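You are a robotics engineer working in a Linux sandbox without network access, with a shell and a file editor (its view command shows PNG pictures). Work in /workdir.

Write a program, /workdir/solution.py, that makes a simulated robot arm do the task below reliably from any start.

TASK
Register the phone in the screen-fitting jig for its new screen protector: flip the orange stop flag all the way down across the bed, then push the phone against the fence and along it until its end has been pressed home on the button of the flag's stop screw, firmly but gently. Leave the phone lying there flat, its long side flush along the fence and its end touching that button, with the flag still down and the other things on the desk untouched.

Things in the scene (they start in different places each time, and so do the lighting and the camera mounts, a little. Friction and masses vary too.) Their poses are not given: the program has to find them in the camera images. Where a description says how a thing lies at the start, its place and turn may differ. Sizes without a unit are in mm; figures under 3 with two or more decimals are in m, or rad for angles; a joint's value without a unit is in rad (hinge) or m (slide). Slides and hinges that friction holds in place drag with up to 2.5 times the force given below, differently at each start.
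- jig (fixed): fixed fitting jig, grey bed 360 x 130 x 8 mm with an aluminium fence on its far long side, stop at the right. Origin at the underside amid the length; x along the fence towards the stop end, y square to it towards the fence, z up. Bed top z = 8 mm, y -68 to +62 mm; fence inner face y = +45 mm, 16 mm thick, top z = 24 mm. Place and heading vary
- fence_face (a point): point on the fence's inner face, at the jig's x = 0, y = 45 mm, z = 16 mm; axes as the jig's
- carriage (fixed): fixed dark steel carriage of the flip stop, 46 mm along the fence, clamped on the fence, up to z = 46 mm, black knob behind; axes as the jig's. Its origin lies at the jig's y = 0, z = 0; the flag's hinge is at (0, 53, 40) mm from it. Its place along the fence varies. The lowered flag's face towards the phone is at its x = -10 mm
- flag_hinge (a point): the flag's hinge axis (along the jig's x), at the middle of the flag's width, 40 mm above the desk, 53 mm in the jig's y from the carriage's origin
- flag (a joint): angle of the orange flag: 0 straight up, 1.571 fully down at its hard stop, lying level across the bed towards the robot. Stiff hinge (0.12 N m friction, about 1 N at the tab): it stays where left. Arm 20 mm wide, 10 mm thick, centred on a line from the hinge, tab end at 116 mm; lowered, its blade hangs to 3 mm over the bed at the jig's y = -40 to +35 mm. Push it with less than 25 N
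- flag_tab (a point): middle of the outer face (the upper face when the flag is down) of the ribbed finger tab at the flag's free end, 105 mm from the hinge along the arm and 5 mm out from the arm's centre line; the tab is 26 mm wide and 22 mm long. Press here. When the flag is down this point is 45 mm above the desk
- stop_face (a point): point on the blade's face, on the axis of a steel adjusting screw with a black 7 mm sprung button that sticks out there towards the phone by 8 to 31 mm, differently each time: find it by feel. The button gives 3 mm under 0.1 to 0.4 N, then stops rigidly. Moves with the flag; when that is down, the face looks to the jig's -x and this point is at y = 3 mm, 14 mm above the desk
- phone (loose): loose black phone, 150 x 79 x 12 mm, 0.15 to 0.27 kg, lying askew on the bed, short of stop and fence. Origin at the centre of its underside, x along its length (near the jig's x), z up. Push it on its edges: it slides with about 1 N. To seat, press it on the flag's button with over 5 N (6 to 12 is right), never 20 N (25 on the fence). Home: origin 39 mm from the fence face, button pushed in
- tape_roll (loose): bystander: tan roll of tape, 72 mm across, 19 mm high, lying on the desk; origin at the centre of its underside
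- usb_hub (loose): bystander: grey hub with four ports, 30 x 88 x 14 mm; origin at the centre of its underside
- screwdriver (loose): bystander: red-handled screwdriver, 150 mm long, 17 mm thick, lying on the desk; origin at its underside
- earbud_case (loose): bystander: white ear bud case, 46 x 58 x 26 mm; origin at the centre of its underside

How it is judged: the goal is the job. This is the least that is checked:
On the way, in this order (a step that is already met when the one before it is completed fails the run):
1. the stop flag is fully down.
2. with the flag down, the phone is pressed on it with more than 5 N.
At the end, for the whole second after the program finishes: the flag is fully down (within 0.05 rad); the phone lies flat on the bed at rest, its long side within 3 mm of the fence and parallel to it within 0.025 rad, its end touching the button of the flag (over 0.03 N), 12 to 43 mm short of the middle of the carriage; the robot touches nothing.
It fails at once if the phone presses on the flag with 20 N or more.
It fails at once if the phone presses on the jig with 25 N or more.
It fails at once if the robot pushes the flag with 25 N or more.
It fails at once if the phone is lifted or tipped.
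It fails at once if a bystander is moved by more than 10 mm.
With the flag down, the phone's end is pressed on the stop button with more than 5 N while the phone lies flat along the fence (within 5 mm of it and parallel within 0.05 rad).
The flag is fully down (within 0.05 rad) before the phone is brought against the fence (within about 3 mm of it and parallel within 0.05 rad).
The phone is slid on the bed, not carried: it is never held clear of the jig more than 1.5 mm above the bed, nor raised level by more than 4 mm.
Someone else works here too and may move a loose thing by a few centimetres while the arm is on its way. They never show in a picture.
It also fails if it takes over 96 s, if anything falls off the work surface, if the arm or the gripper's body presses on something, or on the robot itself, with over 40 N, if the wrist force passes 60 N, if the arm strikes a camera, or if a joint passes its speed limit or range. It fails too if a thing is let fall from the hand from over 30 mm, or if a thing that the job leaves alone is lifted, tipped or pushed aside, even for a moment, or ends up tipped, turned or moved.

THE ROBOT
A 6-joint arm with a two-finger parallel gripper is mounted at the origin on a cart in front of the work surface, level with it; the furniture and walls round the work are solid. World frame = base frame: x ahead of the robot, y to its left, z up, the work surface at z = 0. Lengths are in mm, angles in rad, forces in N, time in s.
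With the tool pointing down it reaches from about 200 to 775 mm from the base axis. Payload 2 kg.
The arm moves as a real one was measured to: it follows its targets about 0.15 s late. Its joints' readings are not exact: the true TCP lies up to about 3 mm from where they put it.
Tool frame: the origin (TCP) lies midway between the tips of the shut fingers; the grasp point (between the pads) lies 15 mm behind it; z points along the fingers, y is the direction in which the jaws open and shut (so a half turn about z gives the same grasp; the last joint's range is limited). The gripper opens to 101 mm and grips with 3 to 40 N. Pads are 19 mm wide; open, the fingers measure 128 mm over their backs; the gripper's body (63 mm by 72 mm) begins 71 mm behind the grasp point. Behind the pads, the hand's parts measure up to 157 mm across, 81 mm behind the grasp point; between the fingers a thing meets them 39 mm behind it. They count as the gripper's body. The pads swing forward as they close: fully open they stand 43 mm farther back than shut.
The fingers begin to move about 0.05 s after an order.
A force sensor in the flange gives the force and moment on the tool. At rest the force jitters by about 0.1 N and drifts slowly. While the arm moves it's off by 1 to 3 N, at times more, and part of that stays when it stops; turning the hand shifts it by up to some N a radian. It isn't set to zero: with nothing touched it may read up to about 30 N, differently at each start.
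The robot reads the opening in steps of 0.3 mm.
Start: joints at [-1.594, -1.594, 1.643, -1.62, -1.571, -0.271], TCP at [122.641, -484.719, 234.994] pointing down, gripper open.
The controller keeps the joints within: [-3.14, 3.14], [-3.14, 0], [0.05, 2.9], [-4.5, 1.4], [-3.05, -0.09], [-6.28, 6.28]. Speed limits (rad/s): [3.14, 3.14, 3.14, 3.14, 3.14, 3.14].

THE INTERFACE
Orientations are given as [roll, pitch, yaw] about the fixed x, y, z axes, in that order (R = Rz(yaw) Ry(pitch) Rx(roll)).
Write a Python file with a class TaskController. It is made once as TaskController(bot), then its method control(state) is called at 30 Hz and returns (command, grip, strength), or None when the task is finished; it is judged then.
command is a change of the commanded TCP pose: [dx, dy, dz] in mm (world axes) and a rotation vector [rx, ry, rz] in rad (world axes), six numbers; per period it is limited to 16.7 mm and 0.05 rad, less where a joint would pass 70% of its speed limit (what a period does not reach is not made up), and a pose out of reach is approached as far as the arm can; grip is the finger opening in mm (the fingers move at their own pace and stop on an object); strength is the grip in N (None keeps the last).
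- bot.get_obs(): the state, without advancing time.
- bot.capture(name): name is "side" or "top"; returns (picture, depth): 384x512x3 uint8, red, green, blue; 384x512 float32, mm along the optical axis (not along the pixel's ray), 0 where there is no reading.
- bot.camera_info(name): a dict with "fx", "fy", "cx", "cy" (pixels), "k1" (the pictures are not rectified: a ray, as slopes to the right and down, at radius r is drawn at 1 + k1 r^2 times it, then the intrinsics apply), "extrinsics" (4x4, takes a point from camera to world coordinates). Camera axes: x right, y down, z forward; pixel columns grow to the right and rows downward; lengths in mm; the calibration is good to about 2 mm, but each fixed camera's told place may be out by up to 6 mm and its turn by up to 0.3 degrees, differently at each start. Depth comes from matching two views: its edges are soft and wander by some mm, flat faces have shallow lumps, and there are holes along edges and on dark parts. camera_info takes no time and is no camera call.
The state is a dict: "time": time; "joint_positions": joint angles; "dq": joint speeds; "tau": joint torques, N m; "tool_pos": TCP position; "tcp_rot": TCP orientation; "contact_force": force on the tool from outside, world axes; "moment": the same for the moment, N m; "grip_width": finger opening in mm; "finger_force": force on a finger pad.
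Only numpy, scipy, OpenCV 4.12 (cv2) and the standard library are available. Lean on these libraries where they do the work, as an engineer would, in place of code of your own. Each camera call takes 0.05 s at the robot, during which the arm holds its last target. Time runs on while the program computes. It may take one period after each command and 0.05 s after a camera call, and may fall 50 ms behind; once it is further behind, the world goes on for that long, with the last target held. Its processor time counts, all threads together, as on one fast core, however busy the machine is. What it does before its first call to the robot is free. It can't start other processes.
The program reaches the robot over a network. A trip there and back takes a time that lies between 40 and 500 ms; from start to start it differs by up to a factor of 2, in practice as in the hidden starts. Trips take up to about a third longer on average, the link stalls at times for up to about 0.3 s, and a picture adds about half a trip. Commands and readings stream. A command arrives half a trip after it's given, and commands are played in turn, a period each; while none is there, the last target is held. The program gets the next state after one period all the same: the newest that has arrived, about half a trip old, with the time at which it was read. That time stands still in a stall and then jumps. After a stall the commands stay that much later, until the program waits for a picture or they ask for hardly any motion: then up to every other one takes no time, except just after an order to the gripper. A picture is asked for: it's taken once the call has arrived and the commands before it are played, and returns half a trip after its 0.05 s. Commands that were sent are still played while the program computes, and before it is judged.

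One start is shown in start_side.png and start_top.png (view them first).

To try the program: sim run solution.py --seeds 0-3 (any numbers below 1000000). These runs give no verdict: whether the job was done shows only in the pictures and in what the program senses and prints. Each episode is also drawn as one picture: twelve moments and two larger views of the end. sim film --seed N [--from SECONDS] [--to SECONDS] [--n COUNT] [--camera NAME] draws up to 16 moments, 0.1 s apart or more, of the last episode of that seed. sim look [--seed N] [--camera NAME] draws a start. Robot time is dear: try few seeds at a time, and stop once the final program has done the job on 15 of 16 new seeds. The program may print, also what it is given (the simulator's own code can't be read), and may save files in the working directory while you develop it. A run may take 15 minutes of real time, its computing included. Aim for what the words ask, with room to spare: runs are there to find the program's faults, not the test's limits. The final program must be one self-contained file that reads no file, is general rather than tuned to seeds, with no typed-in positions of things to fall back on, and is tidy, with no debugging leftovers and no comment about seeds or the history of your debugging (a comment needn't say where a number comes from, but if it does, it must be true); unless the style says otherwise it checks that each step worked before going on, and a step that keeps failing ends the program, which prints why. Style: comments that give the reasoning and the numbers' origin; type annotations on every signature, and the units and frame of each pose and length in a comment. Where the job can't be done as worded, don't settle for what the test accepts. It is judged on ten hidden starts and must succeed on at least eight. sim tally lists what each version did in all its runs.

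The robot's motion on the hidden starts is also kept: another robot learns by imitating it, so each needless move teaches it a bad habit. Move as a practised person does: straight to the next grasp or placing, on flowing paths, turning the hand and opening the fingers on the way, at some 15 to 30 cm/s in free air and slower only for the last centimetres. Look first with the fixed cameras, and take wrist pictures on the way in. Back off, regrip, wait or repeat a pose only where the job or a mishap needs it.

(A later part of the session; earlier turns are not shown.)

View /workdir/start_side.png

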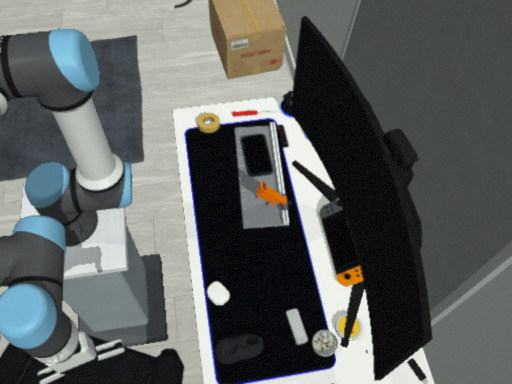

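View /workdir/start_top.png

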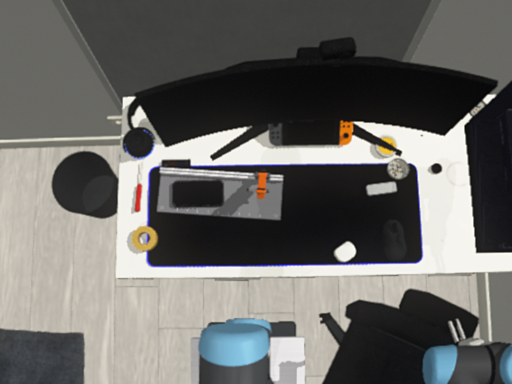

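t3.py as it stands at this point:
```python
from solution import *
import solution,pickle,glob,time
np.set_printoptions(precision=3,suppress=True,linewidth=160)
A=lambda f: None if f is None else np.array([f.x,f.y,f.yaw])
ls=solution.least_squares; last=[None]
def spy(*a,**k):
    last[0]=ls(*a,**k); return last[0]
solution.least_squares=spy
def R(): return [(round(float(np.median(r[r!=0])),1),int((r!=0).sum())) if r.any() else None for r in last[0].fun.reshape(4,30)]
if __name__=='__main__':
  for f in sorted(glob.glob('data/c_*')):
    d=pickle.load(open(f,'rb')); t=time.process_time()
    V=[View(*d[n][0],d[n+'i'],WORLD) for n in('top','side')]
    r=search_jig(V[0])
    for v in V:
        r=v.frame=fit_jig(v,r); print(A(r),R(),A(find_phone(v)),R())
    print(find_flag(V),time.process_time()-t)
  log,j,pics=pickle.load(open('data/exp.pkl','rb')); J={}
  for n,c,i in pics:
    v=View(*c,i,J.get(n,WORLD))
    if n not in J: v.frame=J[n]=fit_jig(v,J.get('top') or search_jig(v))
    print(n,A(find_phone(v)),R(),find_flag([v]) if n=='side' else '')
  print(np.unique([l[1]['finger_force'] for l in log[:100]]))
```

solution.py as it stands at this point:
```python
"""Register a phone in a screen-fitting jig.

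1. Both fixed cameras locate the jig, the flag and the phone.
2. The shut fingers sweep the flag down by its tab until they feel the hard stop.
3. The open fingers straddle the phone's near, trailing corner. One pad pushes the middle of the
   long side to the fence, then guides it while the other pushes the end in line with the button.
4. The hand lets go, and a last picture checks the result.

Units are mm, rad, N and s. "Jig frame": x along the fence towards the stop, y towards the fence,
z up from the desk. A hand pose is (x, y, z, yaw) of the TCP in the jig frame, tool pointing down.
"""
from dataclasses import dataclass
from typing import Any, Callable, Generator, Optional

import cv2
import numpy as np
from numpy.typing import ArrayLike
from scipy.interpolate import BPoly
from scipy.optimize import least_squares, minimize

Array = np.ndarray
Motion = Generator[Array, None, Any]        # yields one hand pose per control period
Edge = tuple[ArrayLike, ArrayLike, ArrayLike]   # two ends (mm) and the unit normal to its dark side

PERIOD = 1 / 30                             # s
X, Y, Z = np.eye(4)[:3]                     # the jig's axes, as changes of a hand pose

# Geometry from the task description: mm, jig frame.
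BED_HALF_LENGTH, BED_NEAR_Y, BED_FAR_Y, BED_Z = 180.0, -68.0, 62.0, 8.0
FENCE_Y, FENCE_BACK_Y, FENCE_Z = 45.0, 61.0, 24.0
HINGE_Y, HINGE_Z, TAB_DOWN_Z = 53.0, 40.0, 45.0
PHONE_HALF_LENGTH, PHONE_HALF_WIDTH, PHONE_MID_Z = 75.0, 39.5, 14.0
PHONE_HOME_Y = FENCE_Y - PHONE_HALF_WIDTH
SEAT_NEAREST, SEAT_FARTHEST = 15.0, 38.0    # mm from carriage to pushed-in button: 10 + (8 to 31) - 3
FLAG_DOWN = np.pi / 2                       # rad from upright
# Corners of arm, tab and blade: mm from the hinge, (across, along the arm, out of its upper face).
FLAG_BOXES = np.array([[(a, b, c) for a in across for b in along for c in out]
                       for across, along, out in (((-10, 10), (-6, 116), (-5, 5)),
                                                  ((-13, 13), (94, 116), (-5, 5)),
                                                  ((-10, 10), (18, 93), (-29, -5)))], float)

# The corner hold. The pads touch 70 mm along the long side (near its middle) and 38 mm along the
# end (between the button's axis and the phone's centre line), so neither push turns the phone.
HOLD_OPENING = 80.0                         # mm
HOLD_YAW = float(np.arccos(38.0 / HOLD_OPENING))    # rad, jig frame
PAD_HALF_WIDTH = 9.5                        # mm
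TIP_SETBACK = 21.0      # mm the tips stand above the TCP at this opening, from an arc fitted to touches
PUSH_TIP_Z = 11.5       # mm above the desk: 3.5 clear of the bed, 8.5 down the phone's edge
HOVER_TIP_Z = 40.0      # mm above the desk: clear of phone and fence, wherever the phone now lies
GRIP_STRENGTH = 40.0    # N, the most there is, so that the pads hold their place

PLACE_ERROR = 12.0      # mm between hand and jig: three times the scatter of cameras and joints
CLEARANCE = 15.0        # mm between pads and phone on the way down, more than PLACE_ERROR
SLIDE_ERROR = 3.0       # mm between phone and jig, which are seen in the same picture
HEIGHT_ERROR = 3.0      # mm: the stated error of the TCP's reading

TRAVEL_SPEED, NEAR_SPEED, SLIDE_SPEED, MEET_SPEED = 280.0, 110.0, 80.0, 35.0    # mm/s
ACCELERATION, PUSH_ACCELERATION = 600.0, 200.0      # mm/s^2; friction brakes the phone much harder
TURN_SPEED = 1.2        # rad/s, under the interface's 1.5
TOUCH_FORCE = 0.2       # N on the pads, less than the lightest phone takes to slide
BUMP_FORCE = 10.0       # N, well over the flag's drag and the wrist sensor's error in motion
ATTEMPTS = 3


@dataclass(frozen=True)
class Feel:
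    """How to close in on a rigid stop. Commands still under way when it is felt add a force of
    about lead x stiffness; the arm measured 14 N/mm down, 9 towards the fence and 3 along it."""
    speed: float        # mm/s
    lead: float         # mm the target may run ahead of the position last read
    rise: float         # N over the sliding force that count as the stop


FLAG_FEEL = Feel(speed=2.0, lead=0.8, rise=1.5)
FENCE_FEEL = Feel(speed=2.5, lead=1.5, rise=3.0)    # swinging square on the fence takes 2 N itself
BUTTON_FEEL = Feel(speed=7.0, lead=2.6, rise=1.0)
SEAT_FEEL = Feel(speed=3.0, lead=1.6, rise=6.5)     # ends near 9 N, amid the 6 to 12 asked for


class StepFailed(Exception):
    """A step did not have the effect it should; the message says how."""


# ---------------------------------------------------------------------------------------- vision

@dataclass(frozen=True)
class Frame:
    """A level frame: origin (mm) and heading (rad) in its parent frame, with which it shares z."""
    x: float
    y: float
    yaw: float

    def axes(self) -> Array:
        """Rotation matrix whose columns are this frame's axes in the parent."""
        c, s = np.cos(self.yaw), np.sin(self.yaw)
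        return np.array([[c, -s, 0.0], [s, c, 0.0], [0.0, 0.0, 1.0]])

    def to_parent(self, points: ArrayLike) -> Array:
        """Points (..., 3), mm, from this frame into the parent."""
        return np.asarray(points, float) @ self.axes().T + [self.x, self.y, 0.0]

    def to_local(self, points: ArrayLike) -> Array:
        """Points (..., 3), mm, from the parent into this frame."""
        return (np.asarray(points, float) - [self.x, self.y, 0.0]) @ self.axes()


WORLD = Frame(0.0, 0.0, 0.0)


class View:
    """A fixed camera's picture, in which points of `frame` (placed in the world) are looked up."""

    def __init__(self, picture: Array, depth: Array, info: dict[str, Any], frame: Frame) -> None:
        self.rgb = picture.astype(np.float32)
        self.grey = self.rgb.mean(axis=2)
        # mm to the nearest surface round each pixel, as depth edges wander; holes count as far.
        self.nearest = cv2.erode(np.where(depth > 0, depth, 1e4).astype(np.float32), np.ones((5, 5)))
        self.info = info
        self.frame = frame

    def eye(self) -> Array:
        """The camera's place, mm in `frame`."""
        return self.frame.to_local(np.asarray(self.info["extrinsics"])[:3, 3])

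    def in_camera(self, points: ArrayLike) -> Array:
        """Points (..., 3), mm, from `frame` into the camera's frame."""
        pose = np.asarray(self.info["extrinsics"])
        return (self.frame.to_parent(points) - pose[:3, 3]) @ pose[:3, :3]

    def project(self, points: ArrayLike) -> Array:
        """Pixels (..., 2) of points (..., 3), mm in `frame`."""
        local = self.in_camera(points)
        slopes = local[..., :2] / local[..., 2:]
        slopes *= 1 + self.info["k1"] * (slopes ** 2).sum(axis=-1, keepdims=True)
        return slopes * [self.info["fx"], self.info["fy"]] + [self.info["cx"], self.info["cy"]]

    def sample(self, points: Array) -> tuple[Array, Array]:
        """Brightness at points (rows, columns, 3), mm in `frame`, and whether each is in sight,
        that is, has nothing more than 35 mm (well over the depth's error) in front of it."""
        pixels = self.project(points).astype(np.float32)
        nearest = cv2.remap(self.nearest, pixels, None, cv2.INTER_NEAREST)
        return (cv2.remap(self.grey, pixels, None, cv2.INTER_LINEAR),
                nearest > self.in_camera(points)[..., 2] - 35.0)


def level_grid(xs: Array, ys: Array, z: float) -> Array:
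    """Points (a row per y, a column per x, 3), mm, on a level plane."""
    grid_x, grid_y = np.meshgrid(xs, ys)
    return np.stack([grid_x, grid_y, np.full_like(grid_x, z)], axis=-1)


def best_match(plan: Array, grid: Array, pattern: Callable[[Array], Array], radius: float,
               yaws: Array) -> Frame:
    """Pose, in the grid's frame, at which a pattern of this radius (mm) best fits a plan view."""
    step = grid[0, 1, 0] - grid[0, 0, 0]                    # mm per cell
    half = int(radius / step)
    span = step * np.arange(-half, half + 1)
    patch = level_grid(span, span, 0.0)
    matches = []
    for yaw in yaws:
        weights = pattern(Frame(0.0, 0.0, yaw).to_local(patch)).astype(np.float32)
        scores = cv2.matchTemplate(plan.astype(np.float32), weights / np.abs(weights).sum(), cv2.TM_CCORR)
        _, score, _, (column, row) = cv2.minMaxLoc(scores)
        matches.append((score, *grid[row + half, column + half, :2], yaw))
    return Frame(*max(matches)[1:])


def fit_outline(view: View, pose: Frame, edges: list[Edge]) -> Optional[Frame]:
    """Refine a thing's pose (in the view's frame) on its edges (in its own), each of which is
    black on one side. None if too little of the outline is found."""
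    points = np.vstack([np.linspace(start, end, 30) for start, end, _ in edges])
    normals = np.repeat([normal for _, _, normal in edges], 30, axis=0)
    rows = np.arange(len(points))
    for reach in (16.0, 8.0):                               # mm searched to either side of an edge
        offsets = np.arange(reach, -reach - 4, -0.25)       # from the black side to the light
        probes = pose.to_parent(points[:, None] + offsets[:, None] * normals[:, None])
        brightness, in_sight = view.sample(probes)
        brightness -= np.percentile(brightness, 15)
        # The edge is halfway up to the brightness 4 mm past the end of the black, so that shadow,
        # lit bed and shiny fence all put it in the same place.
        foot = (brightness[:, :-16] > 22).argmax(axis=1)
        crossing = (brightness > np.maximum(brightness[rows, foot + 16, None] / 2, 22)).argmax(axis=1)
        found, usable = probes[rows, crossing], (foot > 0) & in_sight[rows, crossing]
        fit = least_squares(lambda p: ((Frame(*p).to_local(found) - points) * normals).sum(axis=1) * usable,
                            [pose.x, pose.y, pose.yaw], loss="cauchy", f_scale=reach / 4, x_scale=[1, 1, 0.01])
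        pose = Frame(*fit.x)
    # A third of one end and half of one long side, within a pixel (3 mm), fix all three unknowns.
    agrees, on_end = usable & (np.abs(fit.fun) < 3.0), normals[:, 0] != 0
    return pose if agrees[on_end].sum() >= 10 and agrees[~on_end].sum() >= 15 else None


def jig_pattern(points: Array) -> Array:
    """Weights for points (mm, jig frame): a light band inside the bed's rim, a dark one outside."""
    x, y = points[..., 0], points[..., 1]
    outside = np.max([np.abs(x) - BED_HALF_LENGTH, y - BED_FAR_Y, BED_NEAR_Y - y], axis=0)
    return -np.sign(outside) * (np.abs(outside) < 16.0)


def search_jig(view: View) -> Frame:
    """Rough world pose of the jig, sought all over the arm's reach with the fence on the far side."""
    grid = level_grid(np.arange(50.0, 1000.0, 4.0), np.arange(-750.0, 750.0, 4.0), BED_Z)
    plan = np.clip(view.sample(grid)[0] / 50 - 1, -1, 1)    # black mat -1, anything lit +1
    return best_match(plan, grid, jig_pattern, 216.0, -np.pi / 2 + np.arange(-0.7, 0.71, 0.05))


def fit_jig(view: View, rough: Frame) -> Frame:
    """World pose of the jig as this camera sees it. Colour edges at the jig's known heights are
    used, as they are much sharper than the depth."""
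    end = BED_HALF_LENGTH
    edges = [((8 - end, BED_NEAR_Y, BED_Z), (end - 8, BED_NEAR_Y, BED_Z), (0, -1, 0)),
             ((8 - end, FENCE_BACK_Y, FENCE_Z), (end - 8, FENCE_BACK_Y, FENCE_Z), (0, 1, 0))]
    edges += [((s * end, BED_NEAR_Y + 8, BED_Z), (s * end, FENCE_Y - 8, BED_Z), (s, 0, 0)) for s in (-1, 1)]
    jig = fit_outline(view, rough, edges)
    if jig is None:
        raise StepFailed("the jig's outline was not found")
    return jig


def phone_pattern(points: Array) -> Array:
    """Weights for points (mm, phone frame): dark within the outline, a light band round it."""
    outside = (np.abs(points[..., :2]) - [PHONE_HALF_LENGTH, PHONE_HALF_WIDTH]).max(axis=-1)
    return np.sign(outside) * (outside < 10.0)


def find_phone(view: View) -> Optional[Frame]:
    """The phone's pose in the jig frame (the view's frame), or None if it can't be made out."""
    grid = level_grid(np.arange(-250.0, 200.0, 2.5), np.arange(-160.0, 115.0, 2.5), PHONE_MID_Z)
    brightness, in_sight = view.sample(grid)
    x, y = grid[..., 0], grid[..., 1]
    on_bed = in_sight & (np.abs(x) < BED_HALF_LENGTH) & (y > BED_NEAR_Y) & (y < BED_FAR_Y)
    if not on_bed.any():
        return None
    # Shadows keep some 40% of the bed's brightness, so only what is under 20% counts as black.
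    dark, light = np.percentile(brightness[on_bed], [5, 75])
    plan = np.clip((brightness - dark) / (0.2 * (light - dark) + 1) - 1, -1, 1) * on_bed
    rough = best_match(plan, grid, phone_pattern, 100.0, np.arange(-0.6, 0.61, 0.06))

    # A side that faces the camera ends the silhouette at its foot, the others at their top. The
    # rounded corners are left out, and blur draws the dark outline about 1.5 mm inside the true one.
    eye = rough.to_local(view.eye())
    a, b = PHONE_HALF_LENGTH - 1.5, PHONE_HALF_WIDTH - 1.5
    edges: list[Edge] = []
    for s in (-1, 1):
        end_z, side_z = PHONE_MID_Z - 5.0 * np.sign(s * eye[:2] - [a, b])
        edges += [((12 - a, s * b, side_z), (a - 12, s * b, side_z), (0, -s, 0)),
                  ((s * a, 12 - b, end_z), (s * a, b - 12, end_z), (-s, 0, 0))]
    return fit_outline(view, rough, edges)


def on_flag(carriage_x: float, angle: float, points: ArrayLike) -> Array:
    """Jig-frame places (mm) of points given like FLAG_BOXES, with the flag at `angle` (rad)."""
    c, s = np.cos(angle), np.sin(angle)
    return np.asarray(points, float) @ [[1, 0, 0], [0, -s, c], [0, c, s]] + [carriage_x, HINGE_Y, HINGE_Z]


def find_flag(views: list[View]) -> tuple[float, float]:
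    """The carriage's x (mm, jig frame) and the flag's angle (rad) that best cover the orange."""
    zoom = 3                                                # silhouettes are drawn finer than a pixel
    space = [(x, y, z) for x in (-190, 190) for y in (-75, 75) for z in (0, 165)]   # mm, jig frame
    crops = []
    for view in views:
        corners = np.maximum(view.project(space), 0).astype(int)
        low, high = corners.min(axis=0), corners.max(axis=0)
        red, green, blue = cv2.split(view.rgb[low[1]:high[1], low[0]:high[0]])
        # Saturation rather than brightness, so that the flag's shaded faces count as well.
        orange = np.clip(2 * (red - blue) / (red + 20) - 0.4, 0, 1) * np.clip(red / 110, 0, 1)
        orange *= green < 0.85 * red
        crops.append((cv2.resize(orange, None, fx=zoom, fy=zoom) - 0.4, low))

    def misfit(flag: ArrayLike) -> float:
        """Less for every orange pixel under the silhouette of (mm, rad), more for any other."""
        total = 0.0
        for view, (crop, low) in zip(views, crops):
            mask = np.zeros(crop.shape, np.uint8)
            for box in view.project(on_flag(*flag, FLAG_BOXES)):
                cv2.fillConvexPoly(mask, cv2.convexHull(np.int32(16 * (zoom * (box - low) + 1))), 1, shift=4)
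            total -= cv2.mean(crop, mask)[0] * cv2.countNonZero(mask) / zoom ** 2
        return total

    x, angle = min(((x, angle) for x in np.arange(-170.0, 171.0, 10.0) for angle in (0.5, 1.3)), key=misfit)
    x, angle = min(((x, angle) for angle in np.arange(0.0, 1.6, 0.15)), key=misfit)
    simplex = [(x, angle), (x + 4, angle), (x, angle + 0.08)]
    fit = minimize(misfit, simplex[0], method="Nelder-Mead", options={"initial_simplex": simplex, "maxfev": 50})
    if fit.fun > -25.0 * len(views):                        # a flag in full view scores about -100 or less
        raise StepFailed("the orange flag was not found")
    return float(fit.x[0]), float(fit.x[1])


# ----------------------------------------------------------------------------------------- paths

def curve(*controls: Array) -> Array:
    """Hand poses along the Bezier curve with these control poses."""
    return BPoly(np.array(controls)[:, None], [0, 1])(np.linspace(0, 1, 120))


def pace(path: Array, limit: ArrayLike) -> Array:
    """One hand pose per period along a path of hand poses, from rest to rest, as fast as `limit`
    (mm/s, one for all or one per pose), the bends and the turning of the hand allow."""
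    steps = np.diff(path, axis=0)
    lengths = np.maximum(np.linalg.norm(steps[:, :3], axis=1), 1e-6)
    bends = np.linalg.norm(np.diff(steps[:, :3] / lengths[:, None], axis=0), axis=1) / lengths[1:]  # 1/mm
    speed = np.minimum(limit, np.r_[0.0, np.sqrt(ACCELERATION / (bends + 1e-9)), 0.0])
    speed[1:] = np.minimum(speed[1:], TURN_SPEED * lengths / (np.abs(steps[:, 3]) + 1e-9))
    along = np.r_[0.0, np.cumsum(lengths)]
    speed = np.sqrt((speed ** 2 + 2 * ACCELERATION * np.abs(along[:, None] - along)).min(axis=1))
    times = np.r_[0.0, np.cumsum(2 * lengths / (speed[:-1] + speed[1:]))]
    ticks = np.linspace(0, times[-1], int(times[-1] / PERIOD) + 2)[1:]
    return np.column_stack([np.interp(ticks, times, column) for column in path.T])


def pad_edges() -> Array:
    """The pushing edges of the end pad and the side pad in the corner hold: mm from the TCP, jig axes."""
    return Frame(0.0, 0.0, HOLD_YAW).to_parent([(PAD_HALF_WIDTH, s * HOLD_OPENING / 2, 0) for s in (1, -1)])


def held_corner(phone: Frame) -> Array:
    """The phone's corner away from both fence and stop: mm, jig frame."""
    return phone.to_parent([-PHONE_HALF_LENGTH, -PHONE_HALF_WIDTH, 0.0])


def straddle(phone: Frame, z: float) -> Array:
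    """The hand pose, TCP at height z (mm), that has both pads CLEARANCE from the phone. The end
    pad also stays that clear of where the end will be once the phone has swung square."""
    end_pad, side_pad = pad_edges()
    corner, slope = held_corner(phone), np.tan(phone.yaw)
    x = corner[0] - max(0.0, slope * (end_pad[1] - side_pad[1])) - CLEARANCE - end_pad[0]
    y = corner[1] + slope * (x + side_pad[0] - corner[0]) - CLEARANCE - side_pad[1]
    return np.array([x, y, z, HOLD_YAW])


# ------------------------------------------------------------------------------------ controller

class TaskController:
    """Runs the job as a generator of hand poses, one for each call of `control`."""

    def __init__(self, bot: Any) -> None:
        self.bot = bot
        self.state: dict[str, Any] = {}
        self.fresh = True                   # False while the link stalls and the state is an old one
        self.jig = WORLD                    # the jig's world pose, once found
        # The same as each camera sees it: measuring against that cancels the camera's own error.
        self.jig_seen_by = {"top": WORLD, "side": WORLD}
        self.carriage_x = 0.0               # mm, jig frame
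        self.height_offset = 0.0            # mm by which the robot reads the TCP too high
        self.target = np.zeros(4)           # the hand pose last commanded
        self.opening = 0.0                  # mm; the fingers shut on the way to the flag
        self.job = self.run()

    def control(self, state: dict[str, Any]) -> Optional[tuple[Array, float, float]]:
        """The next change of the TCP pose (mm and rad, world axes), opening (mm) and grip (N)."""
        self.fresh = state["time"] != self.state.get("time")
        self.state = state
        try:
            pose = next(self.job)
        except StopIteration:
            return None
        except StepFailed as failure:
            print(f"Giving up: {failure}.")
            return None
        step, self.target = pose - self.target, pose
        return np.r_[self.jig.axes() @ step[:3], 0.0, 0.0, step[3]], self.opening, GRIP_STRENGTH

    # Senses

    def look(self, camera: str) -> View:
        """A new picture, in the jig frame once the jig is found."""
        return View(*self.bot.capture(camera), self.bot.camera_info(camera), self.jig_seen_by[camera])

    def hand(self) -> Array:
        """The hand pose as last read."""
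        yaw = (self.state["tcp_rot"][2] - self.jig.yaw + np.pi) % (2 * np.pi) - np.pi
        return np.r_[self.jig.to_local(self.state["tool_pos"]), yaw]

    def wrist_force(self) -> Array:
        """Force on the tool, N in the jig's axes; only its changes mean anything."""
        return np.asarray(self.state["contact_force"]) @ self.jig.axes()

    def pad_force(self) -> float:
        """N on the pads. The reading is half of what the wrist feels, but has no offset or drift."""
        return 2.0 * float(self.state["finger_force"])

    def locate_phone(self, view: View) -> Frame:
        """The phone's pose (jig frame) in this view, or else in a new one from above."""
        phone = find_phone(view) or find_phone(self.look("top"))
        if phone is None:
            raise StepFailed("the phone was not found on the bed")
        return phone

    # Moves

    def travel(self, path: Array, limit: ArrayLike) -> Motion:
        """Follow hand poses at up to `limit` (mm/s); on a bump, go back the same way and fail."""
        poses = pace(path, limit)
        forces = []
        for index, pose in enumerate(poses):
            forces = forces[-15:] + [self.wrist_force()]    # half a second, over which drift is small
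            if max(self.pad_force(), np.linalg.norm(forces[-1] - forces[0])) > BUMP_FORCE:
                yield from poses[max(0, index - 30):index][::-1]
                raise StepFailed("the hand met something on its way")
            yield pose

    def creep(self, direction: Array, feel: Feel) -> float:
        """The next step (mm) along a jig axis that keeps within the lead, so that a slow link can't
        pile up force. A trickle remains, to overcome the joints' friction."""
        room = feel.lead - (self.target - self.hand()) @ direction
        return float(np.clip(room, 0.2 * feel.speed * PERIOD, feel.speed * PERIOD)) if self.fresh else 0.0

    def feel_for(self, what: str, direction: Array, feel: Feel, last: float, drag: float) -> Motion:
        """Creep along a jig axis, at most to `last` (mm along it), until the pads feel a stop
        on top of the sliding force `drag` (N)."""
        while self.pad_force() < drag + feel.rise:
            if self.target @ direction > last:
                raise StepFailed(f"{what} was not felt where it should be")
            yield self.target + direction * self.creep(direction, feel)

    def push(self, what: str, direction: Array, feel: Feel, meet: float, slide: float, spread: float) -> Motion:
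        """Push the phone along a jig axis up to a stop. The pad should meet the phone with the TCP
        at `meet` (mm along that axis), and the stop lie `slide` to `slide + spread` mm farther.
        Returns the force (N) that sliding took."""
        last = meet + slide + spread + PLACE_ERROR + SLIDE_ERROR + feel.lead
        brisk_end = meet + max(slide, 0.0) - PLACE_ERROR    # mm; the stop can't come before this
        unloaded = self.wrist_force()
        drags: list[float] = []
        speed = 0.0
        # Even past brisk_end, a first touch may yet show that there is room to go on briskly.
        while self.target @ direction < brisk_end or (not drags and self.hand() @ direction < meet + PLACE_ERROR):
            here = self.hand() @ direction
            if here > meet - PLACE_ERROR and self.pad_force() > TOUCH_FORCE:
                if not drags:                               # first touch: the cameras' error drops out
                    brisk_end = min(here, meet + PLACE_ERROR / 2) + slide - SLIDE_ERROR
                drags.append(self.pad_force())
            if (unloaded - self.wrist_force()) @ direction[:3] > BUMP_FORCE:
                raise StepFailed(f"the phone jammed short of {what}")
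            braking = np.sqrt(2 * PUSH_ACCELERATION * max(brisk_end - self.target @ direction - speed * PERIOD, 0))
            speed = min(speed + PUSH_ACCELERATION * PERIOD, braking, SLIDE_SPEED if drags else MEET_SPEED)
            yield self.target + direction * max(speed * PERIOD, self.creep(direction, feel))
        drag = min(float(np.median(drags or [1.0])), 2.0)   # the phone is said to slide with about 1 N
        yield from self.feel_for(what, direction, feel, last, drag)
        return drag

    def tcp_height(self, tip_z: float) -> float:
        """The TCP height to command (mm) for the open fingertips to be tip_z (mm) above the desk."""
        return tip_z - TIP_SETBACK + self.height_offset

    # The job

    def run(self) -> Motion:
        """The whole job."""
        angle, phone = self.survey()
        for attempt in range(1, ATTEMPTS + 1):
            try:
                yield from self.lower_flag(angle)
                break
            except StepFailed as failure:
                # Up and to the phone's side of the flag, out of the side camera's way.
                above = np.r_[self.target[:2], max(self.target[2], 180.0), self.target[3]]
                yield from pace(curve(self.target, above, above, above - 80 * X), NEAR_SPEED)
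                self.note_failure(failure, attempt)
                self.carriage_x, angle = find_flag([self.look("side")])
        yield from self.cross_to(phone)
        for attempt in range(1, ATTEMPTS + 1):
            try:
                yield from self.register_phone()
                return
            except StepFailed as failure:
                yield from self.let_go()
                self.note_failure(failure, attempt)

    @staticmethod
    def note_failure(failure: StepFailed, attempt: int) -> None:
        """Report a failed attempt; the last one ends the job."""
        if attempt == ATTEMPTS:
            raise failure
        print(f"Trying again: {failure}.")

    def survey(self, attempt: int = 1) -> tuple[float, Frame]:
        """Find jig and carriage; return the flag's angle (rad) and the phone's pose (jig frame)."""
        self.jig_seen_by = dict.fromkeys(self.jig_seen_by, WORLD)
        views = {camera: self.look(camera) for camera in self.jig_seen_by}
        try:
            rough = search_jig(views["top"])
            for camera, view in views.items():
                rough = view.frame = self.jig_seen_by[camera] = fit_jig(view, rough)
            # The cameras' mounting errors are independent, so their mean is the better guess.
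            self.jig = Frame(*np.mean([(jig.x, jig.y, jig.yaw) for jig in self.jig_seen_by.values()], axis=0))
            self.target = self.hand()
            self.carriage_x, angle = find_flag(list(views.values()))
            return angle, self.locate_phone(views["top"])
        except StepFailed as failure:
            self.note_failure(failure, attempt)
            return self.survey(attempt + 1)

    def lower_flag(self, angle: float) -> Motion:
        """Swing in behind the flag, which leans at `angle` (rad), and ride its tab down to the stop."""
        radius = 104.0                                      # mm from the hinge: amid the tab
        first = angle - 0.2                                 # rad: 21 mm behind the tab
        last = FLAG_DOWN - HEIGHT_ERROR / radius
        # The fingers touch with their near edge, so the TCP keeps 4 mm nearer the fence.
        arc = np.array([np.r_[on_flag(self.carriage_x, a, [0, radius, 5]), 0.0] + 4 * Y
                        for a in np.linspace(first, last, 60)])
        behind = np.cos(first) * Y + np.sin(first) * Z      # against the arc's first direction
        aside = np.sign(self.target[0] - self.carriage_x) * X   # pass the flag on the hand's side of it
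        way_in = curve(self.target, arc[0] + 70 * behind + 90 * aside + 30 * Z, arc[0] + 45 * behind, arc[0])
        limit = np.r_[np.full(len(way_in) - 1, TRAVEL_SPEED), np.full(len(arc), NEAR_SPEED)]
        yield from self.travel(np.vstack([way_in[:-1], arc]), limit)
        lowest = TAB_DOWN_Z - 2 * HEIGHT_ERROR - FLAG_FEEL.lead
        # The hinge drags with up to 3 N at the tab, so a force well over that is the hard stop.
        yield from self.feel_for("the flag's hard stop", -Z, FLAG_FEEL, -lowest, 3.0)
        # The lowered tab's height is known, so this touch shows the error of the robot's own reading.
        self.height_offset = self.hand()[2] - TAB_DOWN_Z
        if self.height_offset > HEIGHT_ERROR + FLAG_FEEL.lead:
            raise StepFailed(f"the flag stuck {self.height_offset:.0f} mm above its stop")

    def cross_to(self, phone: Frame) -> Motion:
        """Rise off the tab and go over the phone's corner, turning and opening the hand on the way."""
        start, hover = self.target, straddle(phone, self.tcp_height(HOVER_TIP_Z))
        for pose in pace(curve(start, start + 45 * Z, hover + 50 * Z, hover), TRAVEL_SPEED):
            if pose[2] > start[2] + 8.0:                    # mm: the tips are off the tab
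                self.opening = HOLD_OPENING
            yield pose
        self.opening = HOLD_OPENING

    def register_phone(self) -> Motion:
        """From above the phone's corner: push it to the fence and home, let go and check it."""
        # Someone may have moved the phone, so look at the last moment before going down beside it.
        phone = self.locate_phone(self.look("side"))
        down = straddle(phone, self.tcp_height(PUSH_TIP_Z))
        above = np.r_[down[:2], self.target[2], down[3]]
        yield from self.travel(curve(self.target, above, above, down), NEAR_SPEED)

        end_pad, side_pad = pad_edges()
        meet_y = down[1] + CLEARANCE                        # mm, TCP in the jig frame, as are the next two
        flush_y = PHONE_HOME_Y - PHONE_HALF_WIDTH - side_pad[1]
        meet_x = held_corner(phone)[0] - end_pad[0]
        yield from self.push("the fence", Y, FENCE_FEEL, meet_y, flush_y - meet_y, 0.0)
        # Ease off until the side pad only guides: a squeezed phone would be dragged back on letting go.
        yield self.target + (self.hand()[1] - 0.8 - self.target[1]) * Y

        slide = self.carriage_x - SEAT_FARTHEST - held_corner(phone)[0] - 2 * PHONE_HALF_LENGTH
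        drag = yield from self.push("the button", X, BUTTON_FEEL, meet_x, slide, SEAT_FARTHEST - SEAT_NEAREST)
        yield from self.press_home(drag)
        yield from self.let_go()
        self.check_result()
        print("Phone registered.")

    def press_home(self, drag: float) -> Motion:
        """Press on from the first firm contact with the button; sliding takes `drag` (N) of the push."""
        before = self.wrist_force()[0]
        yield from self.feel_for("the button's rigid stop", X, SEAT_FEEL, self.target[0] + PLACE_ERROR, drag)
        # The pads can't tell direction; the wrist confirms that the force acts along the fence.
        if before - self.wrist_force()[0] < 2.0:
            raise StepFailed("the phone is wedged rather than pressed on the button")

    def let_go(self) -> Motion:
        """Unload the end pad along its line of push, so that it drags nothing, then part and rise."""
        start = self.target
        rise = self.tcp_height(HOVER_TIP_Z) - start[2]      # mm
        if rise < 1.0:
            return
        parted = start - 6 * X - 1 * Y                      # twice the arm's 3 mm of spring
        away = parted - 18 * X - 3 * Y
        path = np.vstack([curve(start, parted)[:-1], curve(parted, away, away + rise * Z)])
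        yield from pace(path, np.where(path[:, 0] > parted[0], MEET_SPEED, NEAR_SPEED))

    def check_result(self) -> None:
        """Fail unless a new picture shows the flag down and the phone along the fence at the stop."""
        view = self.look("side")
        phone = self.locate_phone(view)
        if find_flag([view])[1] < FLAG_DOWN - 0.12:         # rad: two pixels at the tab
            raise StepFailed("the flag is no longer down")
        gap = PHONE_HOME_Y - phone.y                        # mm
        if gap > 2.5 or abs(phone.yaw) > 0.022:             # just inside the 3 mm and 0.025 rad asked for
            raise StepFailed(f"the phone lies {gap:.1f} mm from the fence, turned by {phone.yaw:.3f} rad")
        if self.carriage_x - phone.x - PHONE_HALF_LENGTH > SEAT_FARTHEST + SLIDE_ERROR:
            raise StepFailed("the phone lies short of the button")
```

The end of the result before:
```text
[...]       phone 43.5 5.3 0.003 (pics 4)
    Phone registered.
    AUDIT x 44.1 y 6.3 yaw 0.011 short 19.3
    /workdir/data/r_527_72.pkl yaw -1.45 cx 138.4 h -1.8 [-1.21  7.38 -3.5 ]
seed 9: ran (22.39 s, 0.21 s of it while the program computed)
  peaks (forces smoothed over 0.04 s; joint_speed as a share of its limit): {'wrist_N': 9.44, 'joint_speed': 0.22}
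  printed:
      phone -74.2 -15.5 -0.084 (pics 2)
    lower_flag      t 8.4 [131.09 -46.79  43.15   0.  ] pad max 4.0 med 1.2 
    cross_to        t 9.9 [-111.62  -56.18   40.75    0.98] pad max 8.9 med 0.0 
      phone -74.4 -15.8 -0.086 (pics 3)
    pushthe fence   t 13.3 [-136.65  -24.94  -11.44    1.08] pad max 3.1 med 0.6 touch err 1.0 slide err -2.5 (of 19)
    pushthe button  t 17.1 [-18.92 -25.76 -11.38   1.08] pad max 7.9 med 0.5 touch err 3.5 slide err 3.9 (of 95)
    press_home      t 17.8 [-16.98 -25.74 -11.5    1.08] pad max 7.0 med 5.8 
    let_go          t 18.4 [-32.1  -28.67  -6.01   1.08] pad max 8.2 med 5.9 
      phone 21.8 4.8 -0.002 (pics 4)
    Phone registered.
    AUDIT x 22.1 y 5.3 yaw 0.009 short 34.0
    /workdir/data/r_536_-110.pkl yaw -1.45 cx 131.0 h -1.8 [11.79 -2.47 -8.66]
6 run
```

```bash
cd /workdir; python3 - <<'E'
s=open('solution.py').read()
def R(a,b):
    global s
    assert s.count(a)==1,a
    s=s.replace(a,b)
R('''        speed = 0.0
        # Even''','''        speed, here = 0.0, self.hand() @ direction
        # Even''')
R('''            here = self.hand() @ direction
            if here >''','''            before, here = here, self.hand() @ direction
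            if here >''')
R('''                if not drags:                               # first touch: the cameras' error drops out
                    brisk_end = min(here, meet + PLACE_ERROR / 2) + slide - SLIDE_ERROR
''','''                if not drags:
                    # Counted from the first touch, the way is free of the cameras' error. Err early:
                    # the touch may date from the reading before, and a very late one is suspect.
                    brisk_end = min(before, meet + PLACE_ERROR / 2) + slide - SLIDE_ERROR
''')
a=s.index("        for attempt in range(1, ATTEMPTS + 1):"); b=s.index("    @staticmethod")
s=s[:a]+'''        for attempt in range(1, ATTEMPTS + 1):
            try:
                if not self.flag_down:
                    yield from self.lower_flag(angle)
                    yield from self.cross_to(phone)
                yield from self.register_phone()
                print("Phone registered.")
                return
            except StepFailed as failure:
                yield from self.let_go() if self.flag_down else self.clear_flag()
                self.note_failure(failure, attempt)
                if not self.flag_down:
                    self.carriage_x, angle = find_flag([self.look("side")])

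'''+s[b:]
R('''        self.check_result()
        print("Phone registered.")
''','''        self.check_result()
''')
R("        self.height_offset = 0.0 ","        self.flag_down = False\n        self.height_offset = 0.0 ")
R("# mm; the fingers shut on the way to the flag","# mm between the fingers, as last commanded")
R('''        yield from self.travel(np.vstack([way_in''','''        self.opening = 0.0
        yield from self.travel(np.vstack([way_in''')
R('''mm above its stop")
''','''mm above its stop")
        self.flag_down = True

    def clear_flag(self) -> Motion:
        """After a miss, rise clear of the flag's sweep and move out of the side camera's way."""
        above = np.r_[self.target[:2], 180.0, self.target[3]]   # the upright flag is 156 mm high
        yield from pace(curve(self.target, above, above, above - 80 * X), NEAR_SPEED)
''')
R('''        phone = self.locate_phone(self.look("side"))
        down''','''        phone = self.inspect()
        down''')
R('''        view = self.look("side")
        phone = self.locate_phone(view)
        if find_flag([view])[1] < FLAG_DOWN - 0.12:         # rad: two pixels at the tab
            raise StepFailed("the flag is no longer down")
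''','''        phone = self.inspect()
''')
R('''    # Moves
''','''    def inspect(self) -> Frame:
        """Confirm that the flag is down and return the phone's pose (jig frame). With the hand at
        the phone's corner, it is the side camera that sees past the arm."""
        view = self.look("side")
        self.flag_down = find_flag([view])[1] > FLAG_DOWN - 0.12    # rad: two pixels at the tab
        if not self.flag_down:
            raise StepFailed("the picture shows that the flag is not down")
        return self.locate_phone(view)

    # Moves
''')
R('''        rise = self.tcp_height(HOVER_TIP_Z) - start[2]      # mm
        if rise < 1.0:
            return
''','''        rise = self.tcp_height(HOVER_TIP_Z) - start[2]      # mm
''')
R("parted[0], MEET_SPEED, NEAR_SPEED","parted[0], PART_SPEED, NEAR_SPEED")
R("TRAVEL_SPEED, NEAR_SPEED, SLIDE_SPEED, MEET_SPEED = 280.0, 110.0, 80.0, 35.0    # mm/s","TRAVEL_SPEED, NEAR_SPEED = 280.0, 110.0             # mm/s in free air, and close to things\nMEET_SPEED, SLIDE_SPEED, PART_SPEED = 35.0, 80.0, 25.0  # mm/s to meet, push and leave the phone")
R("rise=6.5)     # ends near 9 N, amid the 6 to 12 asked for","rise=7.0)     # ends near 8 N, amid the 6 to 12 asked for")
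open('solution.py','w').write(s)
E
cat > t4.py <<'E'
from t3 import *
T=[]
for f in sorted(glob.glob('data/r_*')):
    log,j,pics=pickle.load(open(f,'rb'))
    F=np.array([l[1]['contact_force'] for l in log if l[0]=='lower_flag' and l[2][2]>48.1])
    J={};o=[]
    for n,c,i in pics:
        v=View(*c,i,J.get(n,WORLD))
        if n not in J: v.frame=J[n]=fit_jig(v,J.get('top') or search_jig(v))
        elif n=='side': o.append(find_flag([v])[1])
    t=np.array([l[1]['time'] for l in log])
    print(f,'dF %.1f'%np.linalg.norm(F[15:]-F[:-15],axis=1).max(),np.array(o),'stale',(np.diff(t)==0).sum())
    if pics[-1][0]=='top': T.append(np.hstack([pics[0][1][0][130:290,100:430],pics[-1][1][0][130:290,100:430]])[...,::-1])
cv2.imwrite('a.png',cv2.resize(np.vstack(T),None,fx=1.6,fy=1.6))
E
python3 t4.py
cat > fault_tail.py <<'E'
# fault injection: stale first phone estimate, one missed flag sweep, one failed final check
_sv=TaskController.survey
def _survey(s,attempt=1):
    a,p=_sv(s,attempt); k=int(abs(s.jig.x))%3; s.k=k; s.once=True
    dx,dy=[(-35,10),(30,-20),(30,25)][k]; print('fault',k)
    if FLAG: s.carriage_x+=45
    return a,Frame(p.x+dx,p.y+dy,p.yaw)
TaskController.survey=_survey
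def _chk(s):
    _Base.check_result(s)
    if s.once: s.once=False; raise StepFailed('injected')
TaskController.check_result=_chk
E
(cat solution.py dev_tail.py fault_tail.py; echo FLAG=0) > dev.py; sim run dev.py --seeds 10-11 | grep -v drawn
(cat solution.py dev_tail.py; sed 's/+=45/-=62/' fault_tail.py; echo FLAG=1) > dev.py; sim run dev.py --seeds 12 | grep -v drawn
```

View /workdir/a.png

```text
data/r_446_-16.pkl dF 2.3 [1.606 1.588] stale 2
data/r_481_7.pkl dF 3.2 [1.601 1.602] stale 5
data/r_507_28.pkl dF 3.1 [1.606 1.606] stale 0
data/r_527_72.pkl dF 4.0 [1.605 1.598] stale 11
data/r_530_2.pkl dF 3.1 [1.602 1.597] stale 10
data/r_532_-14.pkl dF 3.6 [1.602 1.607] stale 15
data/r_535_-95.pkl dF 4.6 [1.59  1.611] stale 7
data/r_536_-110.pkl dF 2.9 [1.586 1.581] stale 1
data/r_556_0.pkl dF 3.7 [1.618 1.59 ] stale 5
seed 10: ran (37.85 s, 0.27 s of it while the program computed)
  peaks (forces smoothed over 0.04 s; joint_speed as a share of its limit): {'wrist_N': 8.61, 'joint_speed': 0.25}
  printed:
      phone -60.3 -7.7 -0.034 (pics 2)
    fault 0
    lower_flag      t 8.5 [120.88 -46.62  43.21  -0.  ] pad max 4.2 med 2.1 
    cross_to        t 10.1 [-133.72  -41.04   39.19    0.99] pad max 8.7 med 0.0 
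      phone -61.2 -8.2 -0.030 (pics 3)
    pushthe fence   t 15.1 [-121.53  -21.37  -11.4     1.08] pad max 3.3 med 0.4 touch err 1.8 slide err 0.2 (of 13)
    pushthe button  t 18.9 [-24.45 -22.18 -11.26   1.08] pad max 7.3 med 0.4 touch err 7.2 slide err 4.9 (of 70)
    press_home      t 19.7 [-22.2  -22.27 -11.34   1.08] pad max 7.3 med 5.5 
    let_go          t 20.5 [-39.13 -25.42  -3.42   1.08] pad max 8.2 med 4.8 
      phone 10.8 5.5 -0.006 (pics 4)
    let_go          t 21.5 [-51.8  -27.4   17.22   1.08] pad max 0.0 med 0.0 
    Trying again: injected.
      phone 12.6 5.4 0.001 (pics 5)
    pushthe fence   t 28.9 [-46.83 -21.47 -11.36   1.08] pad max 2.7 med 0.0 touch err 1.3 slide err 0.6 (of 0)
    pushthe button  t 32.4 [-24.29 -22.29 -11.25   1.08] pad max 6.8 med 0.0 touch err 6.4 slide err 5.8 (of -5)
    press_home      t 33.3 [-22.05 -22.39 -11.32   1.08] pad max 7.5 med 5.7 
    let_go          t 34.1 [-38.59 -25.44  -4.02   1.08] pad max 8.4 med 4.9 
      phone 11.9 5.4 -0.003 (pics 6)
    Phone registered.
    AUDIT x 13.3 y 5.8 yaw 0.004 short 32.5
    /workdir/data/r_561_-41.pkl yaw -1.72 cx 120.8 h -1.8 [ 1.71 -5.67 -1.17]
seed 11: ran (35.68 s, 0.34 s of it while the program computed)
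  peaks (forces smoothed over 0.04 s; joint_speed as a share of its limit): {'wrist_N': 9.53, 'joint_speed': 0.27}
  printed:
      phone -41.2 -12.9 0.005 (pics 2)
    fault 0
    lower_flag      t 7.1 [102.65 -46.75  43.3   -0.  ] pad max 3.9 med 1.5 
    cross_to        t 8.6 [-120.79  -46.55   36.15    1.01] pad max 9.6 med 0.0 
      phone -41.8 -13.5 -0.000 (pics 3)
    pushthe fence   t 12.8 [-101.08  -20.86  -11.34    1.08] pad max 3.0 med 0.6 touch err 3.3 slide err -0.8 (of 19)
    pushthe button  t 17.5 [-37.3  -21.71 -11.21   1.08] pad max 6.9 med 0.5 touch err 2.7 slide err 14.7 (of 31)
    press_home      t 18.2 [-35.16 -21.77 -11.29   1.08] pad max 7.4 med 5.7 
    let_go          t 19.0 [-53.31 -25.09  -1.34   1.08] pad max 8.3 med 3.6 
      phone 4.9 4.5 0.000 (pics 4)
    let_go          t 19.9 [-65.62 -27.05  17.25   1.08] pad max 0.0 med 0.0 
    Trying again: injected.
      phone 4.7 4.5 -0.001 (pics 5)
    pushthe fence   t 27.6 [-54.78 -20.93 -11.35   1.08] pad max 3.2 med 0.0 touch err 2.8 slide err -0.4 (of 1)
    pushthe button  t 30.4 [-37.02 -21.79 -11.24   1.08] pad max 7.0 med 0.0 touch err 1.8 slide err 15.8 (of -15)
    press_home      t 31.1 [-34.93 -21.88 -11.33   1.08] pad max 7.8 med 6.1 
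    let_go          t 32.0 [-53.09 -25.15  -1.32   1.08] pad max 8.9 med 4.1 
      phone 4.9 4.5 -0.002 (pics 6)
    Phone registered.
    AUDIT x 6.5 y 5.3 yaw 0.007 short 21.2
    /workdir/data/r_498_-83.pkl yaw -1.78 cx 102.6 h -1.7 [-11.32  -2.62  -4.29]
2 run
seed 12: ran (51.27 s, 0.24 s of it while the program computed)
  peaks (forces smoothed over 0.04 s; joint_speed as a share of its limit): {'wrist_N': 10.5, 'joint_speed': 0.25}
  printed:
      phone -44.1 -9.6 0.008 (pics 2)
    fault 1
    lower_flag      t 10.6 [ 49.42 -46.81  38.9   -0.  ] pad max 0.0 med 0.0 
    Trying again: the flag's hard stop was not felt where it should be.
    lower_flag      t 19.7 [110.22 -46.63  43.33  -0.  ] pad max 4.3 med 1.6 
    cross_to        t 21.1 [-46.71 -69.29  46.5    0.92] pad max 10.2 med 0.0 
      phone -44.3 -9.7 0.016 (pics 4)
    pushthe fence   t 25.9 [-103.46  -20.99  -11.31    1.08] pad max 3.2 med 0.6 touch err 2.6 slide err -0.2 (of 16)
    pushthe button  t 31.8 [-25.03 -21.85 -11.18   1.08] pad max 8.3 med 0.7 touch err 3.6 slide err 18.6 (of 41)
    press_home      t 32.8 [-22.77 -21.93 -11.19   1.08] pad max 7.4 med 6.1 
    let_go          t 33.6 [-36.59 -24.47  -7.4    1.08] pad max 8.5 med 6.3 
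      phone 16.2 4.8 0.003 (pics 5)
    let_go          t 34.6 [-50.4  -26.7   17.28   1.08] pad max 0.0 med 0.0 
    Trying again: injected.
      phone 16.5 4.9 0.004 (pics 6)
    pushthe fence   t 42.4 [-42.89 -21.   -11.32   1.08] pad max 3.3 med 0.0 touch err 2.3 slide err 0.1 (of 1)
    pushthe button  t 45.6 [-24.93 -21.89 -11.21   1.08] pad max 8.5 med 0.0 touch err 2.2 slide err 20.0 (of -20)
    press_home      t 46.5 [-22.67 -21.96 -11.23   1.08] pad max 7.9 med 6.3 
    let_go          t 47.3 [-36.   -24.46  -7.61   1.08] pad max 9.2 med 6.9 
      phone 16.1 4.9 0.003 (pics 7)
    Phone registered.
    AUDIT x 16.5 y 5.6 yaw 0.006 short 18.6
    /workdir/data/r_502_31.pkl yaw -1.71 cx 110.1 h -1.7 [ 6.15  2.96 -9.19]
1 run
```

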